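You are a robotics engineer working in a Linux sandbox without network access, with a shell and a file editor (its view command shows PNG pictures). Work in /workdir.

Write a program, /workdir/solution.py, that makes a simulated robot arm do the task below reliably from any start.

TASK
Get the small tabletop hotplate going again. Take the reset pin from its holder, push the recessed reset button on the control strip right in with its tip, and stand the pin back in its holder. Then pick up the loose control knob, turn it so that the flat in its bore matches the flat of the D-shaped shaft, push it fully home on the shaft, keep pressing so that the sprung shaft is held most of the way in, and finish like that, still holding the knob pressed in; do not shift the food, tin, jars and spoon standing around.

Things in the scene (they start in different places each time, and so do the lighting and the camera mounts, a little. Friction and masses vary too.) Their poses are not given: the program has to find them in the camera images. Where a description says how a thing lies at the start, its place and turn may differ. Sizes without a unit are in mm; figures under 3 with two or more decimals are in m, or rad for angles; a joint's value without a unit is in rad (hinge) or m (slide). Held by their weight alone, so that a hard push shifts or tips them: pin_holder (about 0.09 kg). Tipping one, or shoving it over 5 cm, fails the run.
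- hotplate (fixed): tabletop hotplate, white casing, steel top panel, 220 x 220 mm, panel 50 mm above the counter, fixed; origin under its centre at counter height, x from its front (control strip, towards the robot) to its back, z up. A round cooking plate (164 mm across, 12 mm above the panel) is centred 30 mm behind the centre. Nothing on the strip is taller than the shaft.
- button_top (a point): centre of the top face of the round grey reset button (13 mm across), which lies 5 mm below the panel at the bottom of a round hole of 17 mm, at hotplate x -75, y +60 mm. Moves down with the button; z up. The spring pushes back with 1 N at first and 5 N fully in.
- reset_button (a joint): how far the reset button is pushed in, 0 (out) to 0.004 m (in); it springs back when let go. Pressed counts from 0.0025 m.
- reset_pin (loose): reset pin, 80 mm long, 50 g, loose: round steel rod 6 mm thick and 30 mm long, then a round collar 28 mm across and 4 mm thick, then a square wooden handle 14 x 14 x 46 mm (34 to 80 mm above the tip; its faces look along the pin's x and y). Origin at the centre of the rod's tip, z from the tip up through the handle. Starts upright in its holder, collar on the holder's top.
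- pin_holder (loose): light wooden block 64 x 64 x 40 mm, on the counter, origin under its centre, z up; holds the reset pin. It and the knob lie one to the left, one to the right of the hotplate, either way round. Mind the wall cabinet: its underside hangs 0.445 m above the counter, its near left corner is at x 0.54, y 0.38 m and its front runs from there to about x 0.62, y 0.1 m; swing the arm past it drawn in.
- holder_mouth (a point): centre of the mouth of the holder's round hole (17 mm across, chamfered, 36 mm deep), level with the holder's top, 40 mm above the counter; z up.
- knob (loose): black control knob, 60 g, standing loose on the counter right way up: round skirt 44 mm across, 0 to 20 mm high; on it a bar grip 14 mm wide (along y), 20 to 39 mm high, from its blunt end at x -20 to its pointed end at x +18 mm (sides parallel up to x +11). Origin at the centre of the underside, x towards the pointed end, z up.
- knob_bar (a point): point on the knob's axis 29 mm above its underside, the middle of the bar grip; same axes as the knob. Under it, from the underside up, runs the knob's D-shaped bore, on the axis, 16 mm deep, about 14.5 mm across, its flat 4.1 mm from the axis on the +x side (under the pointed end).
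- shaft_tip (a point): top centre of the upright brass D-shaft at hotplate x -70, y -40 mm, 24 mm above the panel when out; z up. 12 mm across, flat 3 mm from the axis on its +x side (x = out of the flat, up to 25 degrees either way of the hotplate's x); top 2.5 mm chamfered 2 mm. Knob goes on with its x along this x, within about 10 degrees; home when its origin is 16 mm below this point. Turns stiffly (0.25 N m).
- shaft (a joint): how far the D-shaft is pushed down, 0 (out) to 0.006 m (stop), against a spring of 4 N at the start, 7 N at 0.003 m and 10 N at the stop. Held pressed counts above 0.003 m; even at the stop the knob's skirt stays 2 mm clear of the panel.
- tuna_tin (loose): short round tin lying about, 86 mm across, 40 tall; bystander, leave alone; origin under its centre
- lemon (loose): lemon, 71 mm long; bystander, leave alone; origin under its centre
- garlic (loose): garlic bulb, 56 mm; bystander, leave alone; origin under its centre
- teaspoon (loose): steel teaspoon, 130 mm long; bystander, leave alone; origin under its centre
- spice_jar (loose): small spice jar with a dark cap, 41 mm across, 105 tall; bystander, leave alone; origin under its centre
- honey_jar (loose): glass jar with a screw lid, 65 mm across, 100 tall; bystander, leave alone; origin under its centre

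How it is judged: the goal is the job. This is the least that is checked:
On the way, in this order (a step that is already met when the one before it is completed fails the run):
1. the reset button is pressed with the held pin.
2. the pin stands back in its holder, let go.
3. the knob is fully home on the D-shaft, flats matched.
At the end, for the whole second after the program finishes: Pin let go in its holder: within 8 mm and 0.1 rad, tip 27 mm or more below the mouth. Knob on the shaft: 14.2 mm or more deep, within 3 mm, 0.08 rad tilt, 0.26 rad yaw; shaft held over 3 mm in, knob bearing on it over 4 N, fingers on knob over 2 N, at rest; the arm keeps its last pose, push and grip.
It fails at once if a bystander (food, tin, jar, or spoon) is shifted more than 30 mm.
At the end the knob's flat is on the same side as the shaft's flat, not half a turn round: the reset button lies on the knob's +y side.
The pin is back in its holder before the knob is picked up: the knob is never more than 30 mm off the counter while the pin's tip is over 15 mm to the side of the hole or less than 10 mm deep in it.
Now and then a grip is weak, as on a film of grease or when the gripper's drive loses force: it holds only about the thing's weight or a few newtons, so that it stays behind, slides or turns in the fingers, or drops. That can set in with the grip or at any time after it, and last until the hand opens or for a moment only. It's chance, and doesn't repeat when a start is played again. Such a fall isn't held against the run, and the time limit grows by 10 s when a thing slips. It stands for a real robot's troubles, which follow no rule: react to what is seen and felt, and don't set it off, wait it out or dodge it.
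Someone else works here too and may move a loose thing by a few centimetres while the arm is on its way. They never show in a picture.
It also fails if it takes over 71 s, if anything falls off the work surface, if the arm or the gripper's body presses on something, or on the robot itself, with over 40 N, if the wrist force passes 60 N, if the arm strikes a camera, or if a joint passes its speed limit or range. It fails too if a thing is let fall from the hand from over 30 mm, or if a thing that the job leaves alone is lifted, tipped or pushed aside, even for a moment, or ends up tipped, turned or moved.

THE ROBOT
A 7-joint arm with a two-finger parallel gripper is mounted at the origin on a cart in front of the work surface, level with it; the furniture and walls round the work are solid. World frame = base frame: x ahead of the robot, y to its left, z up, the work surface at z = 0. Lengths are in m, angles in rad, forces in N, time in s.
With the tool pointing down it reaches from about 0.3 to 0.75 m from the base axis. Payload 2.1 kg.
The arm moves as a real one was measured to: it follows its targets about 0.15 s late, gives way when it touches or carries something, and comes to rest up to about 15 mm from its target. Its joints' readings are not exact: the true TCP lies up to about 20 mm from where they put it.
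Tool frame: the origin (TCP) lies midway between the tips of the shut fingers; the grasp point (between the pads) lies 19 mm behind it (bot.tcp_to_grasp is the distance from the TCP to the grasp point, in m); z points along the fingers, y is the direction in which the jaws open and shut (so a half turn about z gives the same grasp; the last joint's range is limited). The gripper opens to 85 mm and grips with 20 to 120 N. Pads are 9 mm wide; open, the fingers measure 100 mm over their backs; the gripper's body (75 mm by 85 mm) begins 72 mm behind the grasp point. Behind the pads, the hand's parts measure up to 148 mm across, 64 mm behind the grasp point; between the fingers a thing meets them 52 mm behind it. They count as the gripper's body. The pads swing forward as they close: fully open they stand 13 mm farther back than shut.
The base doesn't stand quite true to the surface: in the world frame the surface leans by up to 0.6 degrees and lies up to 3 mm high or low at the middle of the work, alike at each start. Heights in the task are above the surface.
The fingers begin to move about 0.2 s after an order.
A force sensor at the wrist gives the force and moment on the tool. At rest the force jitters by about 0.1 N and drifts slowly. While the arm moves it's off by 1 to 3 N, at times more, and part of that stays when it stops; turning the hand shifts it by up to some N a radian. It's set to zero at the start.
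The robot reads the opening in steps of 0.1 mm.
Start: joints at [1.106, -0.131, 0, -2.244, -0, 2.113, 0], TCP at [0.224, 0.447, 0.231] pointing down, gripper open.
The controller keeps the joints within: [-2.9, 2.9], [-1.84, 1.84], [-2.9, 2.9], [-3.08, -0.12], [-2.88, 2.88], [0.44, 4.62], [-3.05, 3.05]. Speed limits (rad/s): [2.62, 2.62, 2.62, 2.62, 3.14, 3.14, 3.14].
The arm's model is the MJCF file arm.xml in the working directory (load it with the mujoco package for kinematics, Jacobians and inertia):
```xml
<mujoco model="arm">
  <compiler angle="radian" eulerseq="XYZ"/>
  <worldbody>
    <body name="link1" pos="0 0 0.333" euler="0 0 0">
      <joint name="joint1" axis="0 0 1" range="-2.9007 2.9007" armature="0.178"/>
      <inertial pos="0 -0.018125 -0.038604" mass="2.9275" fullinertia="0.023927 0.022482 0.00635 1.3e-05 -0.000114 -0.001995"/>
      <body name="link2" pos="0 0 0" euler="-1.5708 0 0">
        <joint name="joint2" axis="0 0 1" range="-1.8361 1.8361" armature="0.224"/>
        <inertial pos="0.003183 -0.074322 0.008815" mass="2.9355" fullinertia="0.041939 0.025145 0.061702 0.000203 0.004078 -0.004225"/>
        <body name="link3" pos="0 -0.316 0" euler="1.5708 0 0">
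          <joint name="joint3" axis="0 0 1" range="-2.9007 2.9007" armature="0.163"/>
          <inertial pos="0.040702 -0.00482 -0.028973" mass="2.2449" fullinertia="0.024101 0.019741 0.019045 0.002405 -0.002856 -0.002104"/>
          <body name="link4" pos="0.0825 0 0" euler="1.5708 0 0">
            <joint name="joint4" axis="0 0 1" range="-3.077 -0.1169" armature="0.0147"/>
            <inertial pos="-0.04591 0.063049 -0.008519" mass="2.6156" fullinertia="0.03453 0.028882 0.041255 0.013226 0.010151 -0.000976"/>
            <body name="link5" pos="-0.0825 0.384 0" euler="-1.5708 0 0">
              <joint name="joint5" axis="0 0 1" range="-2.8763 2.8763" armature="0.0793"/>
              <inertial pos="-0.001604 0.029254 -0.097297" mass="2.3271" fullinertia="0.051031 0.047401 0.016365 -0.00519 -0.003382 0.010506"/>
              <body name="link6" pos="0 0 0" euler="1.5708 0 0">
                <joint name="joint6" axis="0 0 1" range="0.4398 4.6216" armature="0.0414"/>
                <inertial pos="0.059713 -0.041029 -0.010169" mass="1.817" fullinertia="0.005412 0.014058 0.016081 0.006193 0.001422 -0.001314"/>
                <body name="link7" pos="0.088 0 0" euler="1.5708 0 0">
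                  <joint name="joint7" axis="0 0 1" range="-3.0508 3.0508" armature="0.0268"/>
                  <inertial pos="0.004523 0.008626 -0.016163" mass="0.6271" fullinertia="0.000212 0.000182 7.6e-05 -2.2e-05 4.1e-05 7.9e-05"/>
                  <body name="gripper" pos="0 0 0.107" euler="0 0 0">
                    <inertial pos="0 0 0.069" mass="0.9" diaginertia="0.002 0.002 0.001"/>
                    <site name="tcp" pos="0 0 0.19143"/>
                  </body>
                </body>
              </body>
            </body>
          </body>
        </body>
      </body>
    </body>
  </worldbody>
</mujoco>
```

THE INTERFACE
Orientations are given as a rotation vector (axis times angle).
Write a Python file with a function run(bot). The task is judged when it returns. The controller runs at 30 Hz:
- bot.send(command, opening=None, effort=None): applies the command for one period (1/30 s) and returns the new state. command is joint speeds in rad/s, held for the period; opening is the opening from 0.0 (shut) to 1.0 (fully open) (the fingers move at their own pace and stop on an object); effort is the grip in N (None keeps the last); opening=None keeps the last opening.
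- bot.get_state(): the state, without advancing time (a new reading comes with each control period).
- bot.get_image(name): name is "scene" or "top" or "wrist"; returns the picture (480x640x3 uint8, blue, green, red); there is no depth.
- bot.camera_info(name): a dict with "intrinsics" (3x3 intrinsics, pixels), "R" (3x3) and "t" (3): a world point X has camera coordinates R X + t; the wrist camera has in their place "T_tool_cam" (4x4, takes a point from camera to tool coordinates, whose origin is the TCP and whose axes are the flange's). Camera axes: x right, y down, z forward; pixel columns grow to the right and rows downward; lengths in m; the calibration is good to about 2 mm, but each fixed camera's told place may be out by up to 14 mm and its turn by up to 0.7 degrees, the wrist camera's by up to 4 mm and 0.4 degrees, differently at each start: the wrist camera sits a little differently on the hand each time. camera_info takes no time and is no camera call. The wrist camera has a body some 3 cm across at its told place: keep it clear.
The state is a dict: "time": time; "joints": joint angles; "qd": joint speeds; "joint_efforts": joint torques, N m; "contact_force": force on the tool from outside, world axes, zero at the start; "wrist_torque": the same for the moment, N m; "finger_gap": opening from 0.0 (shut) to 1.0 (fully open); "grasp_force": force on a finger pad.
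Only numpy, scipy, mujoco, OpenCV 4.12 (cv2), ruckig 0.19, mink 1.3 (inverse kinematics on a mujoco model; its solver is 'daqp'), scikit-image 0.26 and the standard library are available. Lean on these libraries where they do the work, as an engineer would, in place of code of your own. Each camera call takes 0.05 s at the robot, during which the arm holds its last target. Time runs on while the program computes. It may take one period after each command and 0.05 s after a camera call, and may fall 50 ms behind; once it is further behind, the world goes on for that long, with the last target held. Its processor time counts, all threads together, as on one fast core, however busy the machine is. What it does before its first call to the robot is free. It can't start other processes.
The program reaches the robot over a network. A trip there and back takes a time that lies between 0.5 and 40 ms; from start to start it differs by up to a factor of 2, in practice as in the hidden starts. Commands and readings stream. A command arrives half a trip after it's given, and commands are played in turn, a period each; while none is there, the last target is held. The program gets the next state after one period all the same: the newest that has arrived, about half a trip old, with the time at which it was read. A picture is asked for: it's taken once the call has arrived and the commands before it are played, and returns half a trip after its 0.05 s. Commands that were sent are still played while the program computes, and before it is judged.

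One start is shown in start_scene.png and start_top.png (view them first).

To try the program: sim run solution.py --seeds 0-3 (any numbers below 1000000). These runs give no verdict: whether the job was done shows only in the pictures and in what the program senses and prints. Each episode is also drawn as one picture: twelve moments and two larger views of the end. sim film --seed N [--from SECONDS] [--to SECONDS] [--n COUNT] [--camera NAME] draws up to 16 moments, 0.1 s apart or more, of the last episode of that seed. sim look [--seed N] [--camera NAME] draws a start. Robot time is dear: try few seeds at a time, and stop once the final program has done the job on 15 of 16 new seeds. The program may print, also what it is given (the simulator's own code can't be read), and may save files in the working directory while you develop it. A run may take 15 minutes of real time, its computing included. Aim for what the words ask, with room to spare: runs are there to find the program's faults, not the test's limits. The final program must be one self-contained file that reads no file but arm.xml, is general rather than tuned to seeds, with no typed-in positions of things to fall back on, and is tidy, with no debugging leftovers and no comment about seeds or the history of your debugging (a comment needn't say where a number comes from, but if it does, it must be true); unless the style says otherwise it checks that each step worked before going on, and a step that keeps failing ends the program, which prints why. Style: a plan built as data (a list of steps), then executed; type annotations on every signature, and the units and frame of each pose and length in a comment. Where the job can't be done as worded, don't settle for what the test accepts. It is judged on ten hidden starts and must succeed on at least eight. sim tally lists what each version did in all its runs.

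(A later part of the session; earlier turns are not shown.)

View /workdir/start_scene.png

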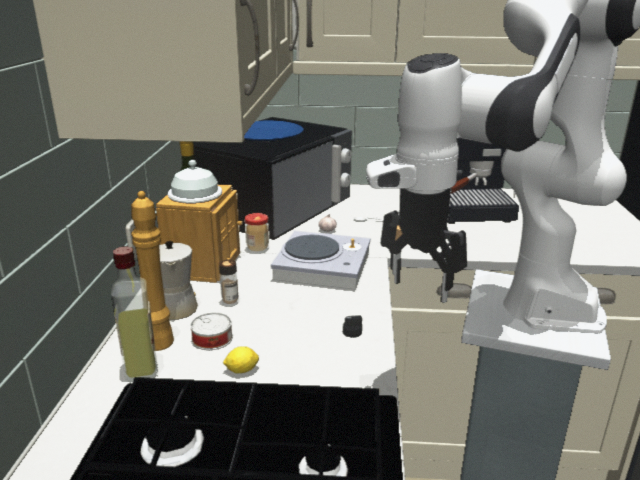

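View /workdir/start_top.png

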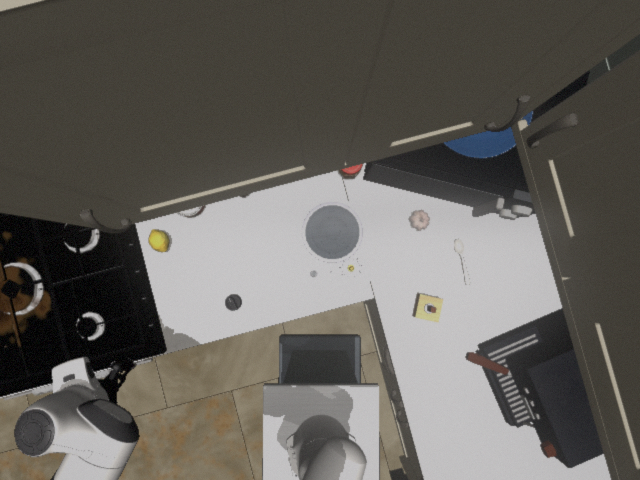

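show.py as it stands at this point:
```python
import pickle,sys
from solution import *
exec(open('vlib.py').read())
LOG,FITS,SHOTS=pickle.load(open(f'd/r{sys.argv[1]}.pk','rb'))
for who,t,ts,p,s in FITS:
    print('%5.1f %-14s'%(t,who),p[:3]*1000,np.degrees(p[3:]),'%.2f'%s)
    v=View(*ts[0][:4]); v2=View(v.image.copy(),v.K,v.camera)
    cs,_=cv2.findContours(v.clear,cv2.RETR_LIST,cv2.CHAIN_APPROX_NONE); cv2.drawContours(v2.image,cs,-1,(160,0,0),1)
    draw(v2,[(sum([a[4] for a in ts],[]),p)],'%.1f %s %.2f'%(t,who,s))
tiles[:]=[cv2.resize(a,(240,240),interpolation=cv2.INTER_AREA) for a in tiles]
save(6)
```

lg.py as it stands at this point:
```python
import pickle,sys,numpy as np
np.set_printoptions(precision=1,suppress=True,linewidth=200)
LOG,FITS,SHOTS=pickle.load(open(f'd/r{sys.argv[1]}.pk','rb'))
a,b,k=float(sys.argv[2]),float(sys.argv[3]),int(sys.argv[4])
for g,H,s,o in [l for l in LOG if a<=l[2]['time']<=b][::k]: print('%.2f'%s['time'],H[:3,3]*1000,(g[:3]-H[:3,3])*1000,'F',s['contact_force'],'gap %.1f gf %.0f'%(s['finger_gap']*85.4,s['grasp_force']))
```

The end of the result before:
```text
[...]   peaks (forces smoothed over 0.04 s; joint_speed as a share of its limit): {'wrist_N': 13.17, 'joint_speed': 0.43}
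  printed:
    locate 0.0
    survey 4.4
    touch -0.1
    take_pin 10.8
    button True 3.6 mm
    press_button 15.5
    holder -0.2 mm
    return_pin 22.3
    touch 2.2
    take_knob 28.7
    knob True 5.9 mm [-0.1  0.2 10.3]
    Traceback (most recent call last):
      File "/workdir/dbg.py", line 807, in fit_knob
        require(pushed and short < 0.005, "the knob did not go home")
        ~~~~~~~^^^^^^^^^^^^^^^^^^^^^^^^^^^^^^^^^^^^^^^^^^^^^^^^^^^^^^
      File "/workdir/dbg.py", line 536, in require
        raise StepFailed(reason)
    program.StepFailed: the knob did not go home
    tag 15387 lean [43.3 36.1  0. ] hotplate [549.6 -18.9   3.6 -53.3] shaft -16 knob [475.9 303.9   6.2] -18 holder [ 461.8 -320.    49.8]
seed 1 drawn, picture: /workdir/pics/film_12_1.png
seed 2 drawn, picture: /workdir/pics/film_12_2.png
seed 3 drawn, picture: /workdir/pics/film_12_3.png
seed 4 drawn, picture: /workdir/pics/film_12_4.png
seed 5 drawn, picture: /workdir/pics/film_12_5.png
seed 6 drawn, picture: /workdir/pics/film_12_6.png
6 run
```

```bash
cd /workdir; python show.py 57622; cp m.png m2.png; python show.py 11756; python lg.py 15387 30.5 37 2; python lg.py 57622 13.5 15.8 2
```

View /workdir/m2.png

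View /workdir/m.png

View /workdir/pics/film_12_6.png

```text
  2.3 survey         [3.2 0.2 0.1] [0. 0. 0.] 0.87
  2.3 see_shaft      [467.5 -96.2  74. ] [-1.8  0.   0. ] 0.92
  3.4 see_shaft      [463.  -97.2  74. ] [3.2 0.  0. ] 0.93
  3.4 survey         [536.9 -68.6   8.9] [-10.1   0.    0. ] 0.69
  3.4 survey         [539.9 -70.5   4.7] [-9.8 -2.1 -1.1] 0.91
  4.5 see_shaft      [461.9 -92.9  77.2] [-1.8  0.   0. ] 0.96
  6.8 see_holder     [376.8 316.4  48.1] [-16.8   0.    0. ] 0.98
  6.8 see_pin        [377.2 316.6  18.1] [-2.7  0.   0. ] 0.91
  7.9 see_holder     [376.6 316.8  47.9] [-16.7   0.    0. ] 0.96
  7.9 see_pin        [377.  317.1  17.9] [-4.2  0.   0. ] 0.90
 11.2 see_held_pin   [ -0.9   0.  -34.6] [0. 0. 0.] 0.82
 13.5 see_held_pin   [ -0.9   0.  -34.6] [0. 0. 0.] 1.00
 13.5 see_shaft      [460.6 -93.9  77.2] [-0.  0.  0.] 0.97
 17.9 see_held_pin   [ -0.9   0.  -34.6] [0. 0. 0.] 1.00
 17.9 see_holder     [375.3 317.9  52.6] [-15.3   0.    0. ] 0.40
  2.1 survey         [-0.2 -0.3 -2.6] [0. 0. 0.] 0.93
  2.1 see_shaft      [476.1 -52.8  74. ] [9.8 0.  0. ] 0.99
  3.3 see_shaft      [475.8 -54.1  74. ] [8.3 0.  0. ] 1.00
  3.3 survey         [550.7 -25.7   3.3] [-9.5  0.   0. ] 0.95
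  3.3 survey         [549.5 -27.4   2.3] [-9.9  1.  -1.8] 0.96
  4.4 see_shaft      [476.3 -50.6  77.1] [7.6 0.  0. ] 0.97
  6.5 see_holder     [424.3 300.7  47.2] [-1.7  0.   0. ] 0.97
  6.5 see_pin        [423.2 299.8  17.2] [11.9  0.   0. ] 0.54
  7.5 see_holder     [423.  300.3  46.8] [-1.8  0.   0. ] 0.96
  7.5 see_pin        [422.9 298.5  16.8] [-12.1   0.    0. ] 0.55
 11.2 see_held_pin   [ -1.1   0.  -43.5] [0. 0. 0.] 0.17
 13.3 see_held_pin   [ -1.1   0.  -44.5] [0. 0. 0.] 0.17
30.52 [495.   11.8 112.9] [  1.4 -24.4   0. ] F [ 1.1 -5.5  0.3] gap 10.9 gf 60
30.58 [496.  -11.2 113.1] [  1.6 -19.3  -0.4] F [ 0.1 -4.8 -0.3] gap 10.9 gf 60
30.65 [497.3 -30.3 113.2] [  1.6 -13.7  -0.8] F [ 1.6 -5.1 -0.8] gap 10.9 gf 60
30.72 [498.6 -44.3 113.1] [ 1.6 -8.7 -0.9] F [ 1.8 -4.8 -1.7] gap 10.9 gf 60
30.78 [499.8 -53.4 112.7] [ 1.6 -4.6 -0.7] F [ 2.  -4.9 -1. ] gap 10.9 gf 60
30.85 [501.  -58.3 112.2] [ 1.6 -2.  -0.5] F [ 2.1 -4.4 -0.6] gap 10.9 gf 60
30.92 [502.2 -60.2 111.8] [ 0.9 -0.6 -0.2] F [ 1.8 -4.6 -0.1] gap 10.9 gf 60
30.98 [503.1 -60.5 111.5] [ 0.  -0.3  0.1] F [ 1.9 -3.5 -0.2] gap 10.9 gf 60
31.05 [503.1 -60.5 111.3] [-0.  -0.3  0.2] F [ 1.2 -3.4 -0.1] gap 10.9 gf 60
31.18 [503.  -60.5 111.3] [ 0.1 -0.3  0.2] F [ 1.3 -3.6  0.1] gap 10.9 gf 60
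31.25 [503.  -60.5 111.3] [-0.5 -0.1  0.1] F [ 1.2 -3.4 -0.1] gap 10.9 gf 60
31.32 [502.8 -60.5 111.2] [-2.8  0.4 -0.3] F [ 1.5 -3.4  0.2] gap 10.9 gf 60
31.38 [501.1 -60.4 110.8] [-5.6  1.2 -0.8] F [ 2.2 -3.9 -0.4] gap 10.9 gf 60
31.45 [496.9 -60.  109.8] [-6.9  2.1 -0.9] F [ 2.5 -3.5  0. ] gap 10.9 gf 60
31.52 [490.9 -59.2 108.6] [-6.4  2.5 -0.7] F [ 0.8 -4.8 -0.9] gap 10.9 gf 60
31.58 [484.7 -58.  107.4] [-4.3  2.2 -0.4] F [ 1.1 -4.7 -1.3] gap 10.9 gf 60
31.65 [479.5 -56.6 106.5] [-1.2  1.2  0.1] F [ 1.  -3.2 -0.5] gap 10.9 gf 60
31.72 [476.7 -55.6 106.3] [1.2 0.3 0.2] F [ 0.6 -3.5 -0.7] gap 10.9 gf 60
31.78 [476.4 -55.3 106.6] [ 1.5 -0.1 -0.1] F [ 0.8 -4.  -0.3] gap 10.9 gf 60
31.85 [476.8 -55.3 106.8] [ 1.1 -0.  -0.3] F [ 1.6 -3.6 -0.5] gap 10.9 gf 60
31.92 [477.4 -55.4 107. ] [ 0.6  0.1 -0.5] F [ 1.1 -3.6 -0.3] gap 10.9 gf 60
31.98 [477.8 -55.5 107. ] [ 0.1  0.1 -0.5] F [ 1.4 -3.5 -0.4] gap 10.9 gf 60
32.05 [478.  -55.5 106.8] [-0.   0.2 -0.3] F [ 1.5 -3.5 -0. ] gap 10.9 gf 60
32.12 [477.9 -55.4 106.5] [ 0.   0.1 -0. ] F [ 1.4 -3.6  0.1] gap 10.9 gf 60
32.18 [477.9 -55.4 106.4] [ 0.1  0.1 -1.2] F [ 1.4 -3.7 -0.2] gap 10.9 gf 60
32.25 [477.8 -55.4 106.2] [ 0.2  0.1 -2.3] F [ 1.5 -4.   0.3] gap 10.9 gf 60
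32.32 [477.5 -55.4 105.3] [ 0.5  0.1 -2.8] F [ 1.3 -4.2  0.6] gap 10.9 gf 60
32.38 [477.2 -55.4 103.8] [ 0.7  0.1 -2.6] F [ 1.7 -3.6  0.4] gap 10.9 gf 60
32.45 [477.2 -55.3 102. ] [ 0.8 -0.  -2.1] F [ 1.7 -3.3  0.3] gap 10.9 gf 60
32.52 [477.3 -55.2 100.2] [ 0.6 -0.1 -1.7] F [ 1.6 -3.4 -0.1] gap 10.9 gf 60
32.58 [477.6 -55.1  98.5] [ 0.4 -0.2 -1.3] F [ 1.4 -3.5 -0.6] gap 10.9 gf 60
32.65 [477.8 -55.1  97. ] [ 0.1 -0.3 -1.1] F [ 1.9 -3.2 -0.3] gap 10.9 gf 60
32.72 [478.  -55.   95.6] [-0.  -0.3 -1.1] F [ 1.6 -3.7 -0.4] gap 10.9 gf 60
32.78 [478.1 -55.   94.3] [-0.1 -0.3 -1.1] F [ 2.  -3.5 -0.6] gap 10.9 gf 60
32.85 [478.1 -55.   93. ] [-0.1 -0.3 -1.1] F [ 1.8 -2.9  0.1] gap 10.9 gf 60
32.92 [478.  -55.   91.8] [-0.1 -0.3 -1.2] F [ 1.8 -3.3 -0.6] gap 10.9 gf 60
32.98 [478.  -55.   90.5] [-0.1 -0.3 -1.3] F [ 1.8 -3.5 -0.3] gap 10.9 gf 60
33.05 [478.  -55.   89.3] [-0.  -0.3 -1.4] F [ 1.7 -3.6 -0.1] gap 10.9 gf 60
33.12 [478. -55.  88.] [-0.  -0.3 -1.5] F [ 1.8 -3.6  0.2] gap 10.9 gf 60
33.18 [478.1 -55.   87.3] [-0.2 -0.3 -2.1] F [ 0.3 -3.2  3.3] gap 10.9 gf 61
33.25 [478.1 -55.   87.2] [-0.3 -0.3 -3.3] F [ 0.2 -3.2  3.8] gap 10.9 gf 61
33.32 [478.1 -55.   87.1] [-0.3 -0.3 -4.6] F [ 0.4 -3.1  4.1] gap 10.9 gf 61
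33.38 [478.  -55.   86.7] [-0.4 -0.3 -5.5] F [ 0.5 -3.4  4.5] gap 10.9 gf 61
33.45 [478.  -54.9  86. ] [-0.4 -0.4 -6.1] F [ 0.7 -3.9  5.3] gap 10.9 gf 61
33.52 [478.1 -54.9  85.2] [-0.4 -0.4 -6.6] F [ 0.8 -3.6  6.1] gap 10.9 gf 61
33.58 [478.1 -54.9  84.3] [-0.5 -0.4 -7.1] F [ 0.1 -4.1  7. ] gap 10.9 gf 61
33.65 [478.1 -54.9  83.5] [-0.6 -0.4 -7.7] F [-1.5 -3.8 13.2] gap 10.9 gf 62
33.72 [478.1 -54.9  83.5] [-1.3 -0.4 -8.2] F [-2.1 -3.3 12.1] gap 10.9 gf 62
33.78 [478.1 -54.9  83.4] [-1.7 -0.4 -8.9] F [-1.5 -3.1 12.3] gap 10.9 gf 62
33.85 [478.1 -54.9  83.4] [-2.2 -0.4 -9.4] F [-1.3 -3.3 13. ] gap 10.9 gf 62
33.92 [478.  -54.9  83.4] [-2.5 -0.4 -9.7] F [-1.2 -3.3 13.5] gap 10.9 gf 62
33.98 [478.  -54.9  83.4] [-2.7 -0.4 -9.8] F [-1.1 -3.2 13.7] gap 10.9 gf 62
34.05 [477.9 -54.9  83.5] [-2.6 -0.4 -9.8] F [ 1.  -3.5 10.3] gap 10.9 gf 61
34.12 [477.8 -54.9  83.5] [-2.5 -0.4 -9.8] F [ 1.2 -3.5 10.5] gap 10.9 gf 61
34.18 [477.8 -54.9  83.5] [-2.5 -0.4 -9.8] F [ 1.3 -3.6 10.5] gap 10.9 gf 61
34.25 [477.8 -54.9  83.5] [-2.5 -0.5 -9.8] F [ 1.4 -3.7 10.2] gap 10.9 gf 61
34.32 [477.8 -54.9  83.5] [-2.5 -0.5 -9.8] F [ 1.5 -3.6 10.4] gap 10.9 gf 61
34.38 [477.8 -54.9  83.5] [-2.5 -0.5 -9.8] F [ 1.5 -3.4 10.3] gap 10.9 gf 61
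34.45 [477.8 -54.9  83.5] [-2.5 -0.5 -9.8] F [ 1.3 -3.4 10.3] gap 10.9 gf 61
13.53 [474.6   6.1 127.6] [0.2 0.3 0.6] F [-1.5 -0.9 -0.4] gap 12.7 gf 58
13.59 [474.4   6.1 127.8] [ 0.4  0.3 -0.3] F [-1.9 -1.2 -0.7] gap 12.7 gf 58
13.66 [474.4   6.1 127.7] [ 0.3  0.2 -2.6] F [-1.  -0.8 -0.2] gap 12.7 gf 58
13.72 [474.1   6.1 126.3] [ 0.4  0.1 -6. ] F [-1.7 -1.  -0.1] gap 12.7 gf 58
13.79 [473.9   6.2 122.4] [ 0.4 -0.2 -8.3] F [-1.2 -1.5  0.7] gap 12.7 gf 58
13.86 [473.5   6.3 115.9] [ 0.5 -0.5 -8.3] F [-1.3 -1.4 -0.6] gap 12.7 gf 58
13.93 [473.1   6.2 108.3] [ 0.6 -0.6 -6.2] F [-1.4 -0.4 -0.1] gap 12.7 gf 58
13.99 [473.    5.7 101.3] [ 0.6 -0.2 -2.7] F [-2.  -1.2 -1.3] gap 12.7 gf 58
14.06 [473.2   5.3  96.5] [0.4 0.2 0.8] F [-1.2 -1.3 -1.5] gap 12.7 gf 58
14.12 [473.6   5.3  95. ] [-0.   0.2  2.2] F [-1.1 -0.7 -1.4] gap 12.7 gf 58
14.19 [473.9   5.3  95.5] [-0.4  0.2  1.7] F [-1.3 -0.9 -0.4] gap 12.7 gf 58
14.26 [474.1   5.2  96.6] [-0.5  0.2  0.6] F [-1.2 -0.8 -0.6] gap 12.7 gf 58
14.32 [473.9   5.2  97.5] [-0.3  0.2 -0.3] F [-1.1 -0.4 -0.6] gap 12.7 gf 58
14.39 [473.6   5.2  97.9] [-0.   0.2 -0.7] F [-1.3 -1.  -0.1] gap 12.7 gf 58
14.46 [473.5   5.2  97.9] [ 0.   0.2 -0.7] F [-1.  -0.7 -0.4] gap 12.7 gf 58
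14.53 [473.5   5.2  97.8] [ 0.1  0.2 -0.6] F [-1.5 -0.8 -0.7] gap 12.7 gf 58
14.59 [473.3   5.2  97.5] [ 0.2  0.2 -1.9] F [-1.3 -0.4 -0.2] gap 12.7 gf 58
14.66 [473.2   5.2  96.9] [ 0.4  0.2 -3.1] F [-0.9 -0.4  0.2] gap 12.7 gf 58
14.72 [473.1   5.2  95.6] [ 0.4  0.2 -3.4] F [-1.2 -0.9 -0.2] gap 12.7 gf 58
14.79 [473.    5.3  93.5] [ 0.6  0.1 -3. ] F [-1.9 -1.  -0.3] gap 12.7 gf 58
14.86 [472.9   5.4  91.2] [ 0.6  0.  -2.4] F [-1.5 -0.8 -0.4] gap 12.7 gf 58
14.93 [473.    5.5  89. ] [ 0.5 -0.1 -1.8] F [-2.  -0.7 -0.5] gap 12.7 gf 58
14.99 [473.3   5.5  87.3] [ 0.2 -0.1 -1.8] F [-2.4 -0.8  1.8] gap 12.7 gf 58
15.06 [473.6   5.5  86.3] [-0.1 -0.  -2.4] F [-2.5 -0.6  3. ] gap 12.7 gf 58
15.12 [474.    5.4  85.8] [-0.4 -0.  -3.6] F [-2.7 -0.5  3.6] gap 12.7 gf 58
15.19 [474.1   5.4  85.2] [-0.5 -0.  -4.7] F [-2.8 -0.4  3.9] gap 12.7 gf 58
15.26 [474.    5.5  84.5] [-0.5 -0.  -5.6] F [-2.8 -0.5  5.4] gap 12.7 gf 58
15.32 [474.1   5.5  84.2] [-0.5 -0.1 -6. ] F [-3.5 -0.6  8.4] gap 12.7 gf 59
15.39 [474.1   5.5  84.2] [-0.5 -0.1 -6. ] F [-3.3 -0.7  8.5] gap 12.7 gf 59
15.46 [474.1   5.5  84.2] [-0.5 -0.1 -6. ] F [-3.3 -0.8  8.4] gap 12.7 gf 59
15.53 [474.1   5.5  84.2] [-0.5 -0.1 -6. ] F [-3.3 -0.8  8.6] gap 12.7 gf 59
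15.59 [474.1   5.5  84.2] [-0.5 -0.1 -6. ] F [-3.4 -0.8  8.6] gap 12.7 gf 59
15.66 [474.1   5.5  84.2] [-0.5 -0.1 -6. ] F [-3.4 -0.8  8.5] gap 12.7 gf 59
15.72 [474.1   5.5  84.2] [0. 0. 0.] F [-3.4 -0.9  8.5] gap 12.7 gf 59
15.79 [474.3   5.5  84.6] [-0.2 -0.   0.3] F [-2.8 -0.6  4.4] gap 12.7 gf 59
```

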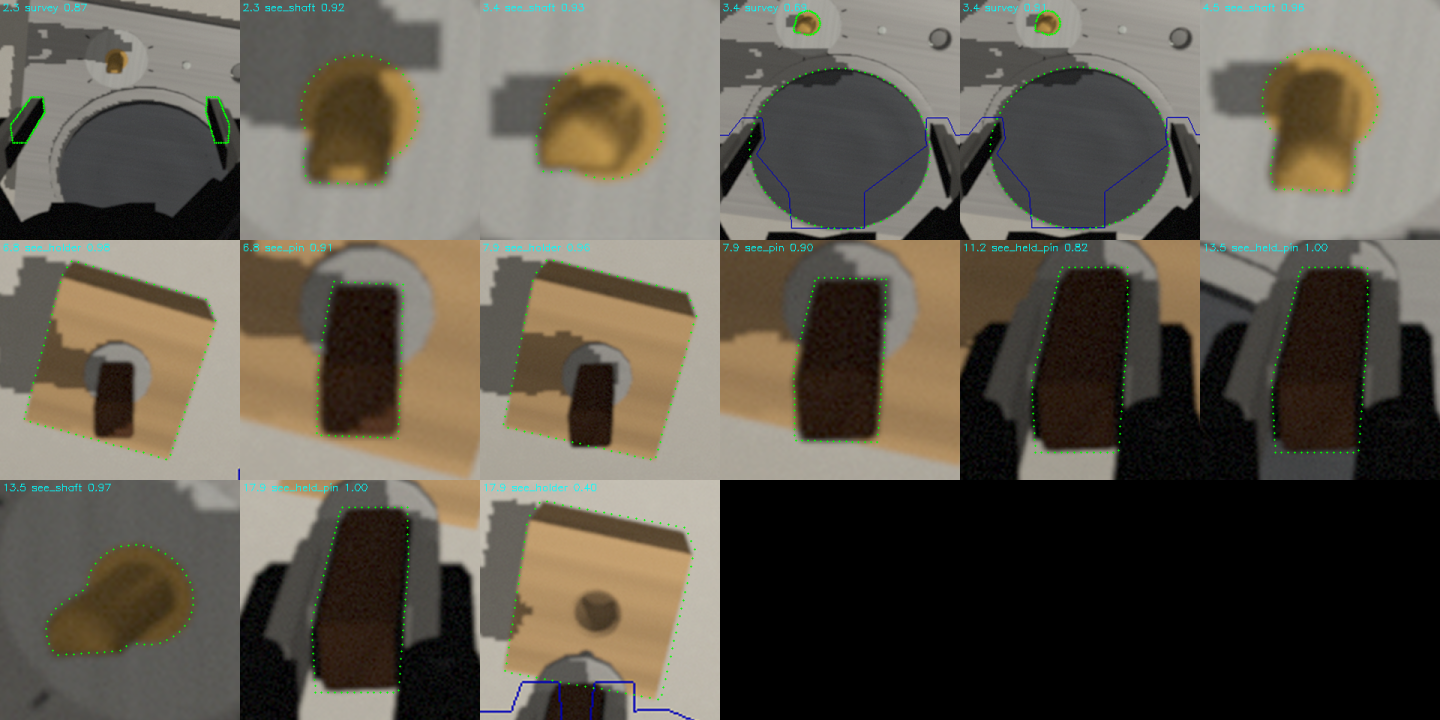

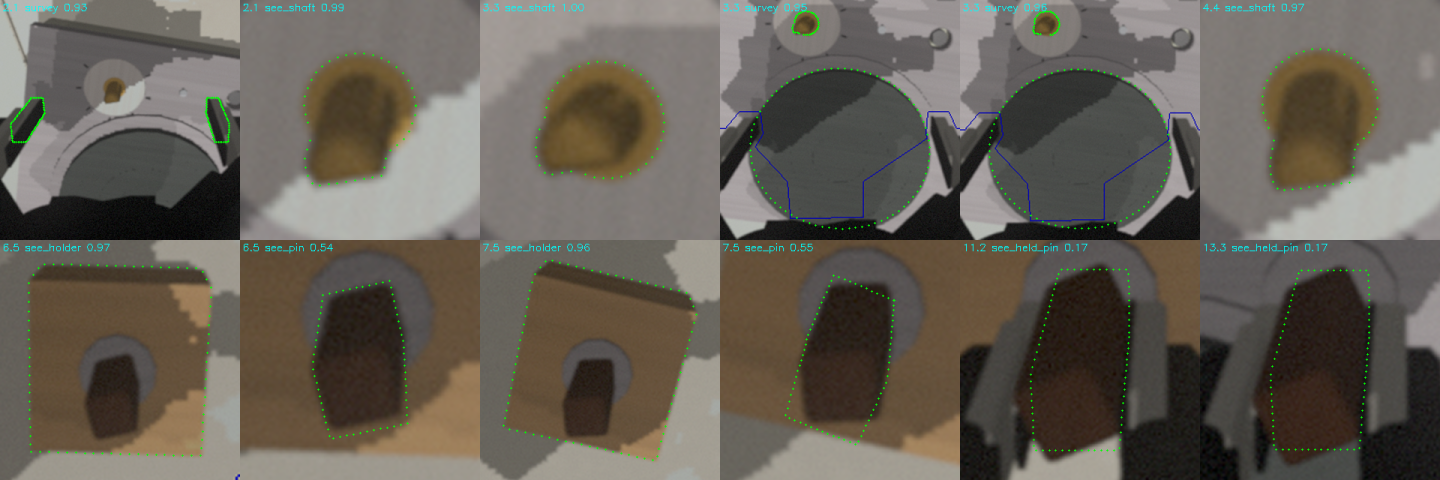

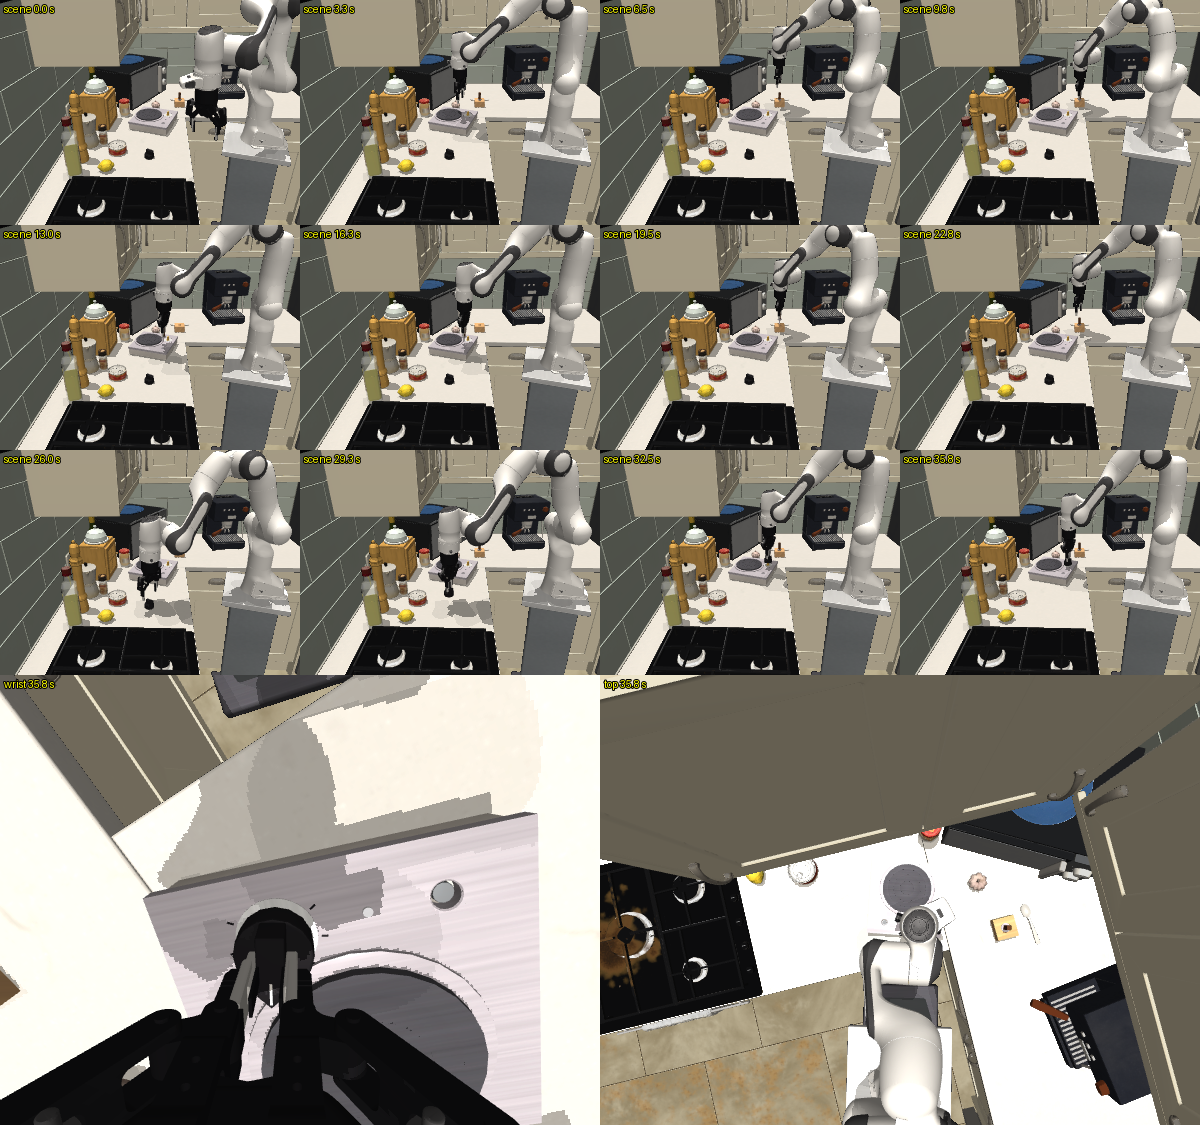

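```bash
cd /workdir; cat > lg2.py <<'E'
import pickle,sys,numpy as np
np.set_printoptions(precision=1,suppress=True,linewidth=200)
for tag in sys.argv[1:]:
    LOG,FITS,SHOTS=pickle.load(open(f'd/r{tag}.pk','rb')); L=LOG[-60:-10]; z=np.mean([l[2]['contact_force'] for l in L[:5]],0); tz=np.mean([l[2]['wrist_torque'] for l in L[:5]],0); print(tag)
    for g,H,s,o in L[5:]: print('%.2f'%s['time'],H[:3,3]*1000,'F',s['contact_force']-z,(s['wrist_torque']-tz)*1000)
    for f in FITS[-6:]: print(f[0],f[3][:3]*1000,f[4])
E
python lg2.py 13625 69566
```

```text
13625
31.18 [515.3  11.1  96.7] F [-0.1  0.2  0.5] [6.9 1.1 6.8]
31.21 [515.3  11.1  96.1] F [-0.2  0.4  0.2] [10.6 -4.4 10.3]
31.24 [515.3  11.1  95.5] F [-0.1 -0.   0.6] [ 2.7 12.2 -1.8]
31.27 [515.3  11.2  94.8] F [ 0.2 -0.4  0.9] [-4.  -7.2 -6.4]
31.31 [515.3  11.2  94.2] F [-0.1 -0.2  0.2] [0.2 4.8 7. ]
31.34 [515.3  11.2  93.6] F [-0.3 -0.2  0.4] [ 0.7  7.6 -5.5]
31.38 [515.3  11.2  93. ] F [ 0.1 -0.   0.8] [-2.   3.2 12. ]
31.41 [515.3  11.2  92.3] F [ 0.  -0.1  0.8] [-9.4  3.9  6.8]
31.44 [515.3  11.1  91.7] F [-0.2  0.   0.9] [ 4.4  9.1 11.1]
31.48 [515.3  11.1  91. ] F [0.1 0.1 0.5] [-0.8 -1.2  6.2]
31.51 [515.3  11.1  90.3] F [-0.2 -0.1  0.3] [ 2.2  9.3 -0.6]
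31.54 [515.3  11.1  89.7] F [ 0.1 -0.   0.2] [1.1 0.  9.6]
31.57 [515.3  11.1  89. ] F [-0.2  0.   0.3] [-7.   4.3  4.3]
31.61 [515.3  11.2  88.3] F [-0.8  0.1  2.4] [-5.1 83.3  4. ]
31.64 [515.4  11.2  87.9] F [-1.2  0.1  3.7] [-33.1 358.6  -0.4]
31.68 [515.4  11.2  87.7] F [-1.3  0.3  3.9] [-12.4 343.4   0.5]
31.71 [515.4  11.2  87.7] F [-1.7  0.3  4.4] [ -2.9 452.7   2.3]
31.74 [515.4  11.2  87.7] F [-1.3  0.2  4.4] [ -0.9 346.6  -8.7]
31.77 [515.3  11.2  87.7] F [-1.3  0.3  4.5] [ 20.3 335.8   0.2]
31.81 [515.3  11.2  87.5] F [-1.3  0.3  4.5] [ 17.9 277.    8.5]
31.84 [515.3  11.2  87.4] F [-1.   0.2  5.1] [ 26.2 240.1   0.2]
31.88 [515.3  11.2  87.2] F [-1.2  0.4  5.2] [ 17.4 232.6   0.6]
31.91 [515.3  11.2  86.9] F [-0.7  0.5  5.1] [ 34.2 230.5  11.1]
31.94 [515.2  11.2  86.5] F [-0.9  0.7  5.3] [ 23.  220.8  17. ]
31.98 [515.2  11.2  86.2] F [-0.9  0.6  6. ] [ 17.6 221.4   4.4]
32.01 [515.2  11.2  85.8] F [-0.9  0.3  6.2] [ 50.8 243.8   8.4]
32.04 [515.2  11.2  85.4] F [-0.8  0.2  6.7] [ 30.9 286.5   4. ]
32.08 [515.2  11.2  85. ] F [-1.2  0.3  6.7] [ 17.7 304.6   5.1]
32.11 [515.2  11.2  84.7] F [-1.1  0.2  7.1] [ 36.  321.1  -6.4]
32.14 [515.2  11.2  84.3] F [-1.2  0.2  7.4] [ 40.1 338.    0.6]
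32.17 [515.3  11.2  84.1] F [-2.4  0.  12.3] [-29.2 801.8   2.2]
32.21 [515.3  11.2  84.1] F [-2.8  0.  11.9] [-30.  810.4 -10.7]
32.24 [515.3  11.2  84.1] F [-2.7 -0.1 11.8] [-13.2 806.9 -13.7]
32.27 [515.3  11.2  84. ] F [-2.7  0.  12.1] [-17.2 763.9  -9.5]
32.31 [515.3  11.2  84. ] F [-2.6  0.1 12.4] [ -3.2 733.7  -8.4]
32.34 [515.2  11.2  84. ] F [-2.4  0.2 12.8] [-14.1 693.1  11.4]
32.38 [515.2  11.2  84. ] F [-2.3  0.3 13.1] [  1.7 661.9  -7.3]
32.41 [515.2  11.2  84. ] F [-2.4  0.2 13.4] [-14.4 658.3 -12. ]
32.44 [515.2  11.2  84. ] F [-2.3  0.1 13.5] [ -2.8 616.3   2.1]
32.48 [515.2  11.2  84. ] F [-2.2  0.1 13.8] [-11.8 612.  -16.5]
32.51 [515.2  11.2  84. ] F [-2.2  0.2 14. ] [ -1.9 610.1 -16.4]
32.54 [515.2  11.2  83.9] F [-2.1  0.2 14.1] [-11.5 577.    2.8]
32.58 [515.1  11.2  84. ] F [-1.7  0.1 13.4] [-15.7 471.8  -3.2]
32.61 [515.1  11.2  84. ] F [-1.5  0.1 13. ] [-25.2 344.9   2.4]
32.64 [515.1  11.2  84. ] F [-1.3  0.2 13.1] [-18.9 339.9  -0.2]
see_knob [ 443.3 -284.5    7.2] 0.9879518072289156
see_knob [ 443.7 -284.7    7. ] 0.7125
see_knob [ 443.7 -284.7    7.2] 0.9593023255813954
see_held_knob [ -0.5   0.2 -22.2] 0.875
see_held_knob [ -0.5   0.2 -22.2] 0.8557692307692307
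see_shaft [514.9  11.3  79.7] 1.0
69566
33.02 [468.3  18.5  92.7] F [-0.1  0.2  0.4] [12.   3.6 -8. ]
33.05 [468.3  18.5  92.1] F [-0.2  0.   0.2] [23.1 13.7  4.3]
33.08 [468.3  18.5  91.5] F [ 0.1 -0.1  0. ] [27.6  9.9 -6.8]
33.12 [468.3  18.5  90.8] F [ 0.2 -0.2  0.3] [11.7 -7.7 -7.6]
33.15 [468.2  18.5  90.2] F [ 0.2 -0.2  0.1] [-16.   -7.8 -10.2]
33.18 [468.2  18.5  89.6] F [ 0.3 -0.1  0.3] [ 9.4 -9.8 -8.2]
33.22 [468.2  18.6  89. ] F [ 0.2 -0.2  0.1] [ -8.2 -14.5 -12.6]
33.25 [468.2  18.5  88.3] F [0.2 0.4 0.6] [  2.2 -11.4  -7.3]
33.28 [468.3  18.5  87.8] F [-0.   0.3  3. ] [ 58.   75.8 -14.9]
33.32 [468.6  18.5  87.6] F [-0.2  0.4  2.8] [ 67.5 101.4  -4.9]
33.35 [468.8  18.6  87.4] F [-0.8  0.5  2.8] [ 63.6 122.    0.5]
33.38 [468.9  18.6  87.3] F [-0.9  0.1  3.3] [ 80.7 146.1   6.7]
33.42 [469.   18.6  87.2] F [-0.9 -0.1  3.3] [ 38.5 121.   11.6]
33.45 [469.1  18.6  87. ] F [-0.7  0.   3.4] [13.4 90.3  8.7]
33.48 [469.3  18.6  86.8] F [-0.5 -0.1  3.6] [ 5.4 38.8  6.6]
33.52 [469.4  18.6  86.5] F [-0.5 -0.1  3.7] [-5.2 26.9  6.9]
33.55 [469.4  18.6  86.2] F [-1.  -0.3  4.1] [ -8.5 115.7  15.7]
33.58 [469.4  18.6  85.7] F [-0.9 -0.3  4.5] [-20.3 116.2   9.9]
33.62 [469.5  18.6  85.3] F [-0.8 -0.3  4.8] [-40.4 142.   19.5]
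33.65 [469.5  18.6  84.8] F [-0.7 -0.7  5.4] [-44.7 150.6   5.4]
33.68 [469.5  18.6  84.3] F [-0.8 -0.6  5.7] [-55.  165.6   7.8]
33.72 [469.5  18.7  83.9] F [-0.7 -0.6  6.4] [-48.8 202.2  15.4]
33.75 [469.6  18.7  83.5] F [-0.9 -0.5  6.8] [-48.4 211.7   9.2]
33.78 [469.6  18.7  83.1] F [-0.6 -0.5  7.1] [-48.2 214.4  -4.1]
33.82 [469.6  18.7  82.7] F [-0.6 -0.5  7.3] [-50.3 216.7 -13.8]
33.85 [469.7  18.7  82.4] F [-0.8  0.   7.6] [-38.  229.1 -16.1]
33.88 [469.8  18.7  82.1] F [-1.3 -0.5 10.2] [-84.5 271.2  -2. ]
33.92 [470.1  18.7  82.1] F [-1.4 -0.4  9.8] [-51.6 340.5  -8.3]
33.95 [470.3  18.7  82. ] F [-1.3 -0.1 10.6] [-43.3 367.6  -8.6]
33.98 [470.4  18.7  82. ] F [-1.5 -0.1 11.5] [-29.3 373.1 -14.1]
34.02 [470.5  18.7  82. ] F [-1.6  0.2 12. ] [ -4.4 400.4  -4.5]
34.05 [470.5  18.7  81.9] F [-1.7  0.1 12.5] [ 22.7 422.6 -14.1]
34.08 [470.6  18.7  81.9] F [-1.7  0.2 12.7] [ 15.2 396.2  -4.7]
34.12 [470.7  18.7  81.9] F [-1.7  0.3 12.9] [-13.1 400.5 -11.7]
34.15 [470.7  18.7  81.9] F [-1.4  0.2 12.8] [ -3.3 372.3 -15.6]
34.18 [470.7  18.7  81.9] F [-1.4  0.2 12.8] [ -5.4 374.1 -16.1]
34.22 [470.7  18.7  81.9] F [-1.4  0.2 13.1] [-21.9 378.2 -19.5]
34.25 [470.7  18.7  81.9] F [-1.3  0.2 13.3] [-15.  377.4 -16.3]
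34.28 [470.7  18.7  81.9] F [-1.3  0.2 13.4] [-10.4 353.8 -10.9]
34.32 [470.7  18.7  81.9] F [-1.5  0.1 13.6] [-18.3 347.1 -13.2]
34.35 [470.7  18.7  81.9] F [-1.4  0.2 13.7] [-21.4 356.1 -18.6]
34.38 [470.7  18.7  81.8] F [-1.5  0.1 13.8] [-31.6 359.9 -13.8]
34.42 [470.7  18.7  81.8] F [-1.5  0.1 13.8] [-36.5 365.6 -11.4]
34.45 [470.8  18.7  81.8] F [-1.5  0.1 13.9] [-45.9 364.3 -12.1]
34.48 [470.8  18.7  81.8] F [-1.4  0.  13.9] [-42.3 367.2 -21.3]
see_knob [381.8 323.4   6.8] 0.9629629629629629
see_knob [382.7 324.2   5.5] 0.825
see_knob [382.7 324.3   6. ] 0.8764705882352941
see_held_knob [ -1.2  -0.3 -22. ] 0.8446601941747572
see_held_knob [ -1.6   0.2 -21.1] 0.780952380952381
see_shaft [466.6  18.6  76.9] 0.9634146341463414
```

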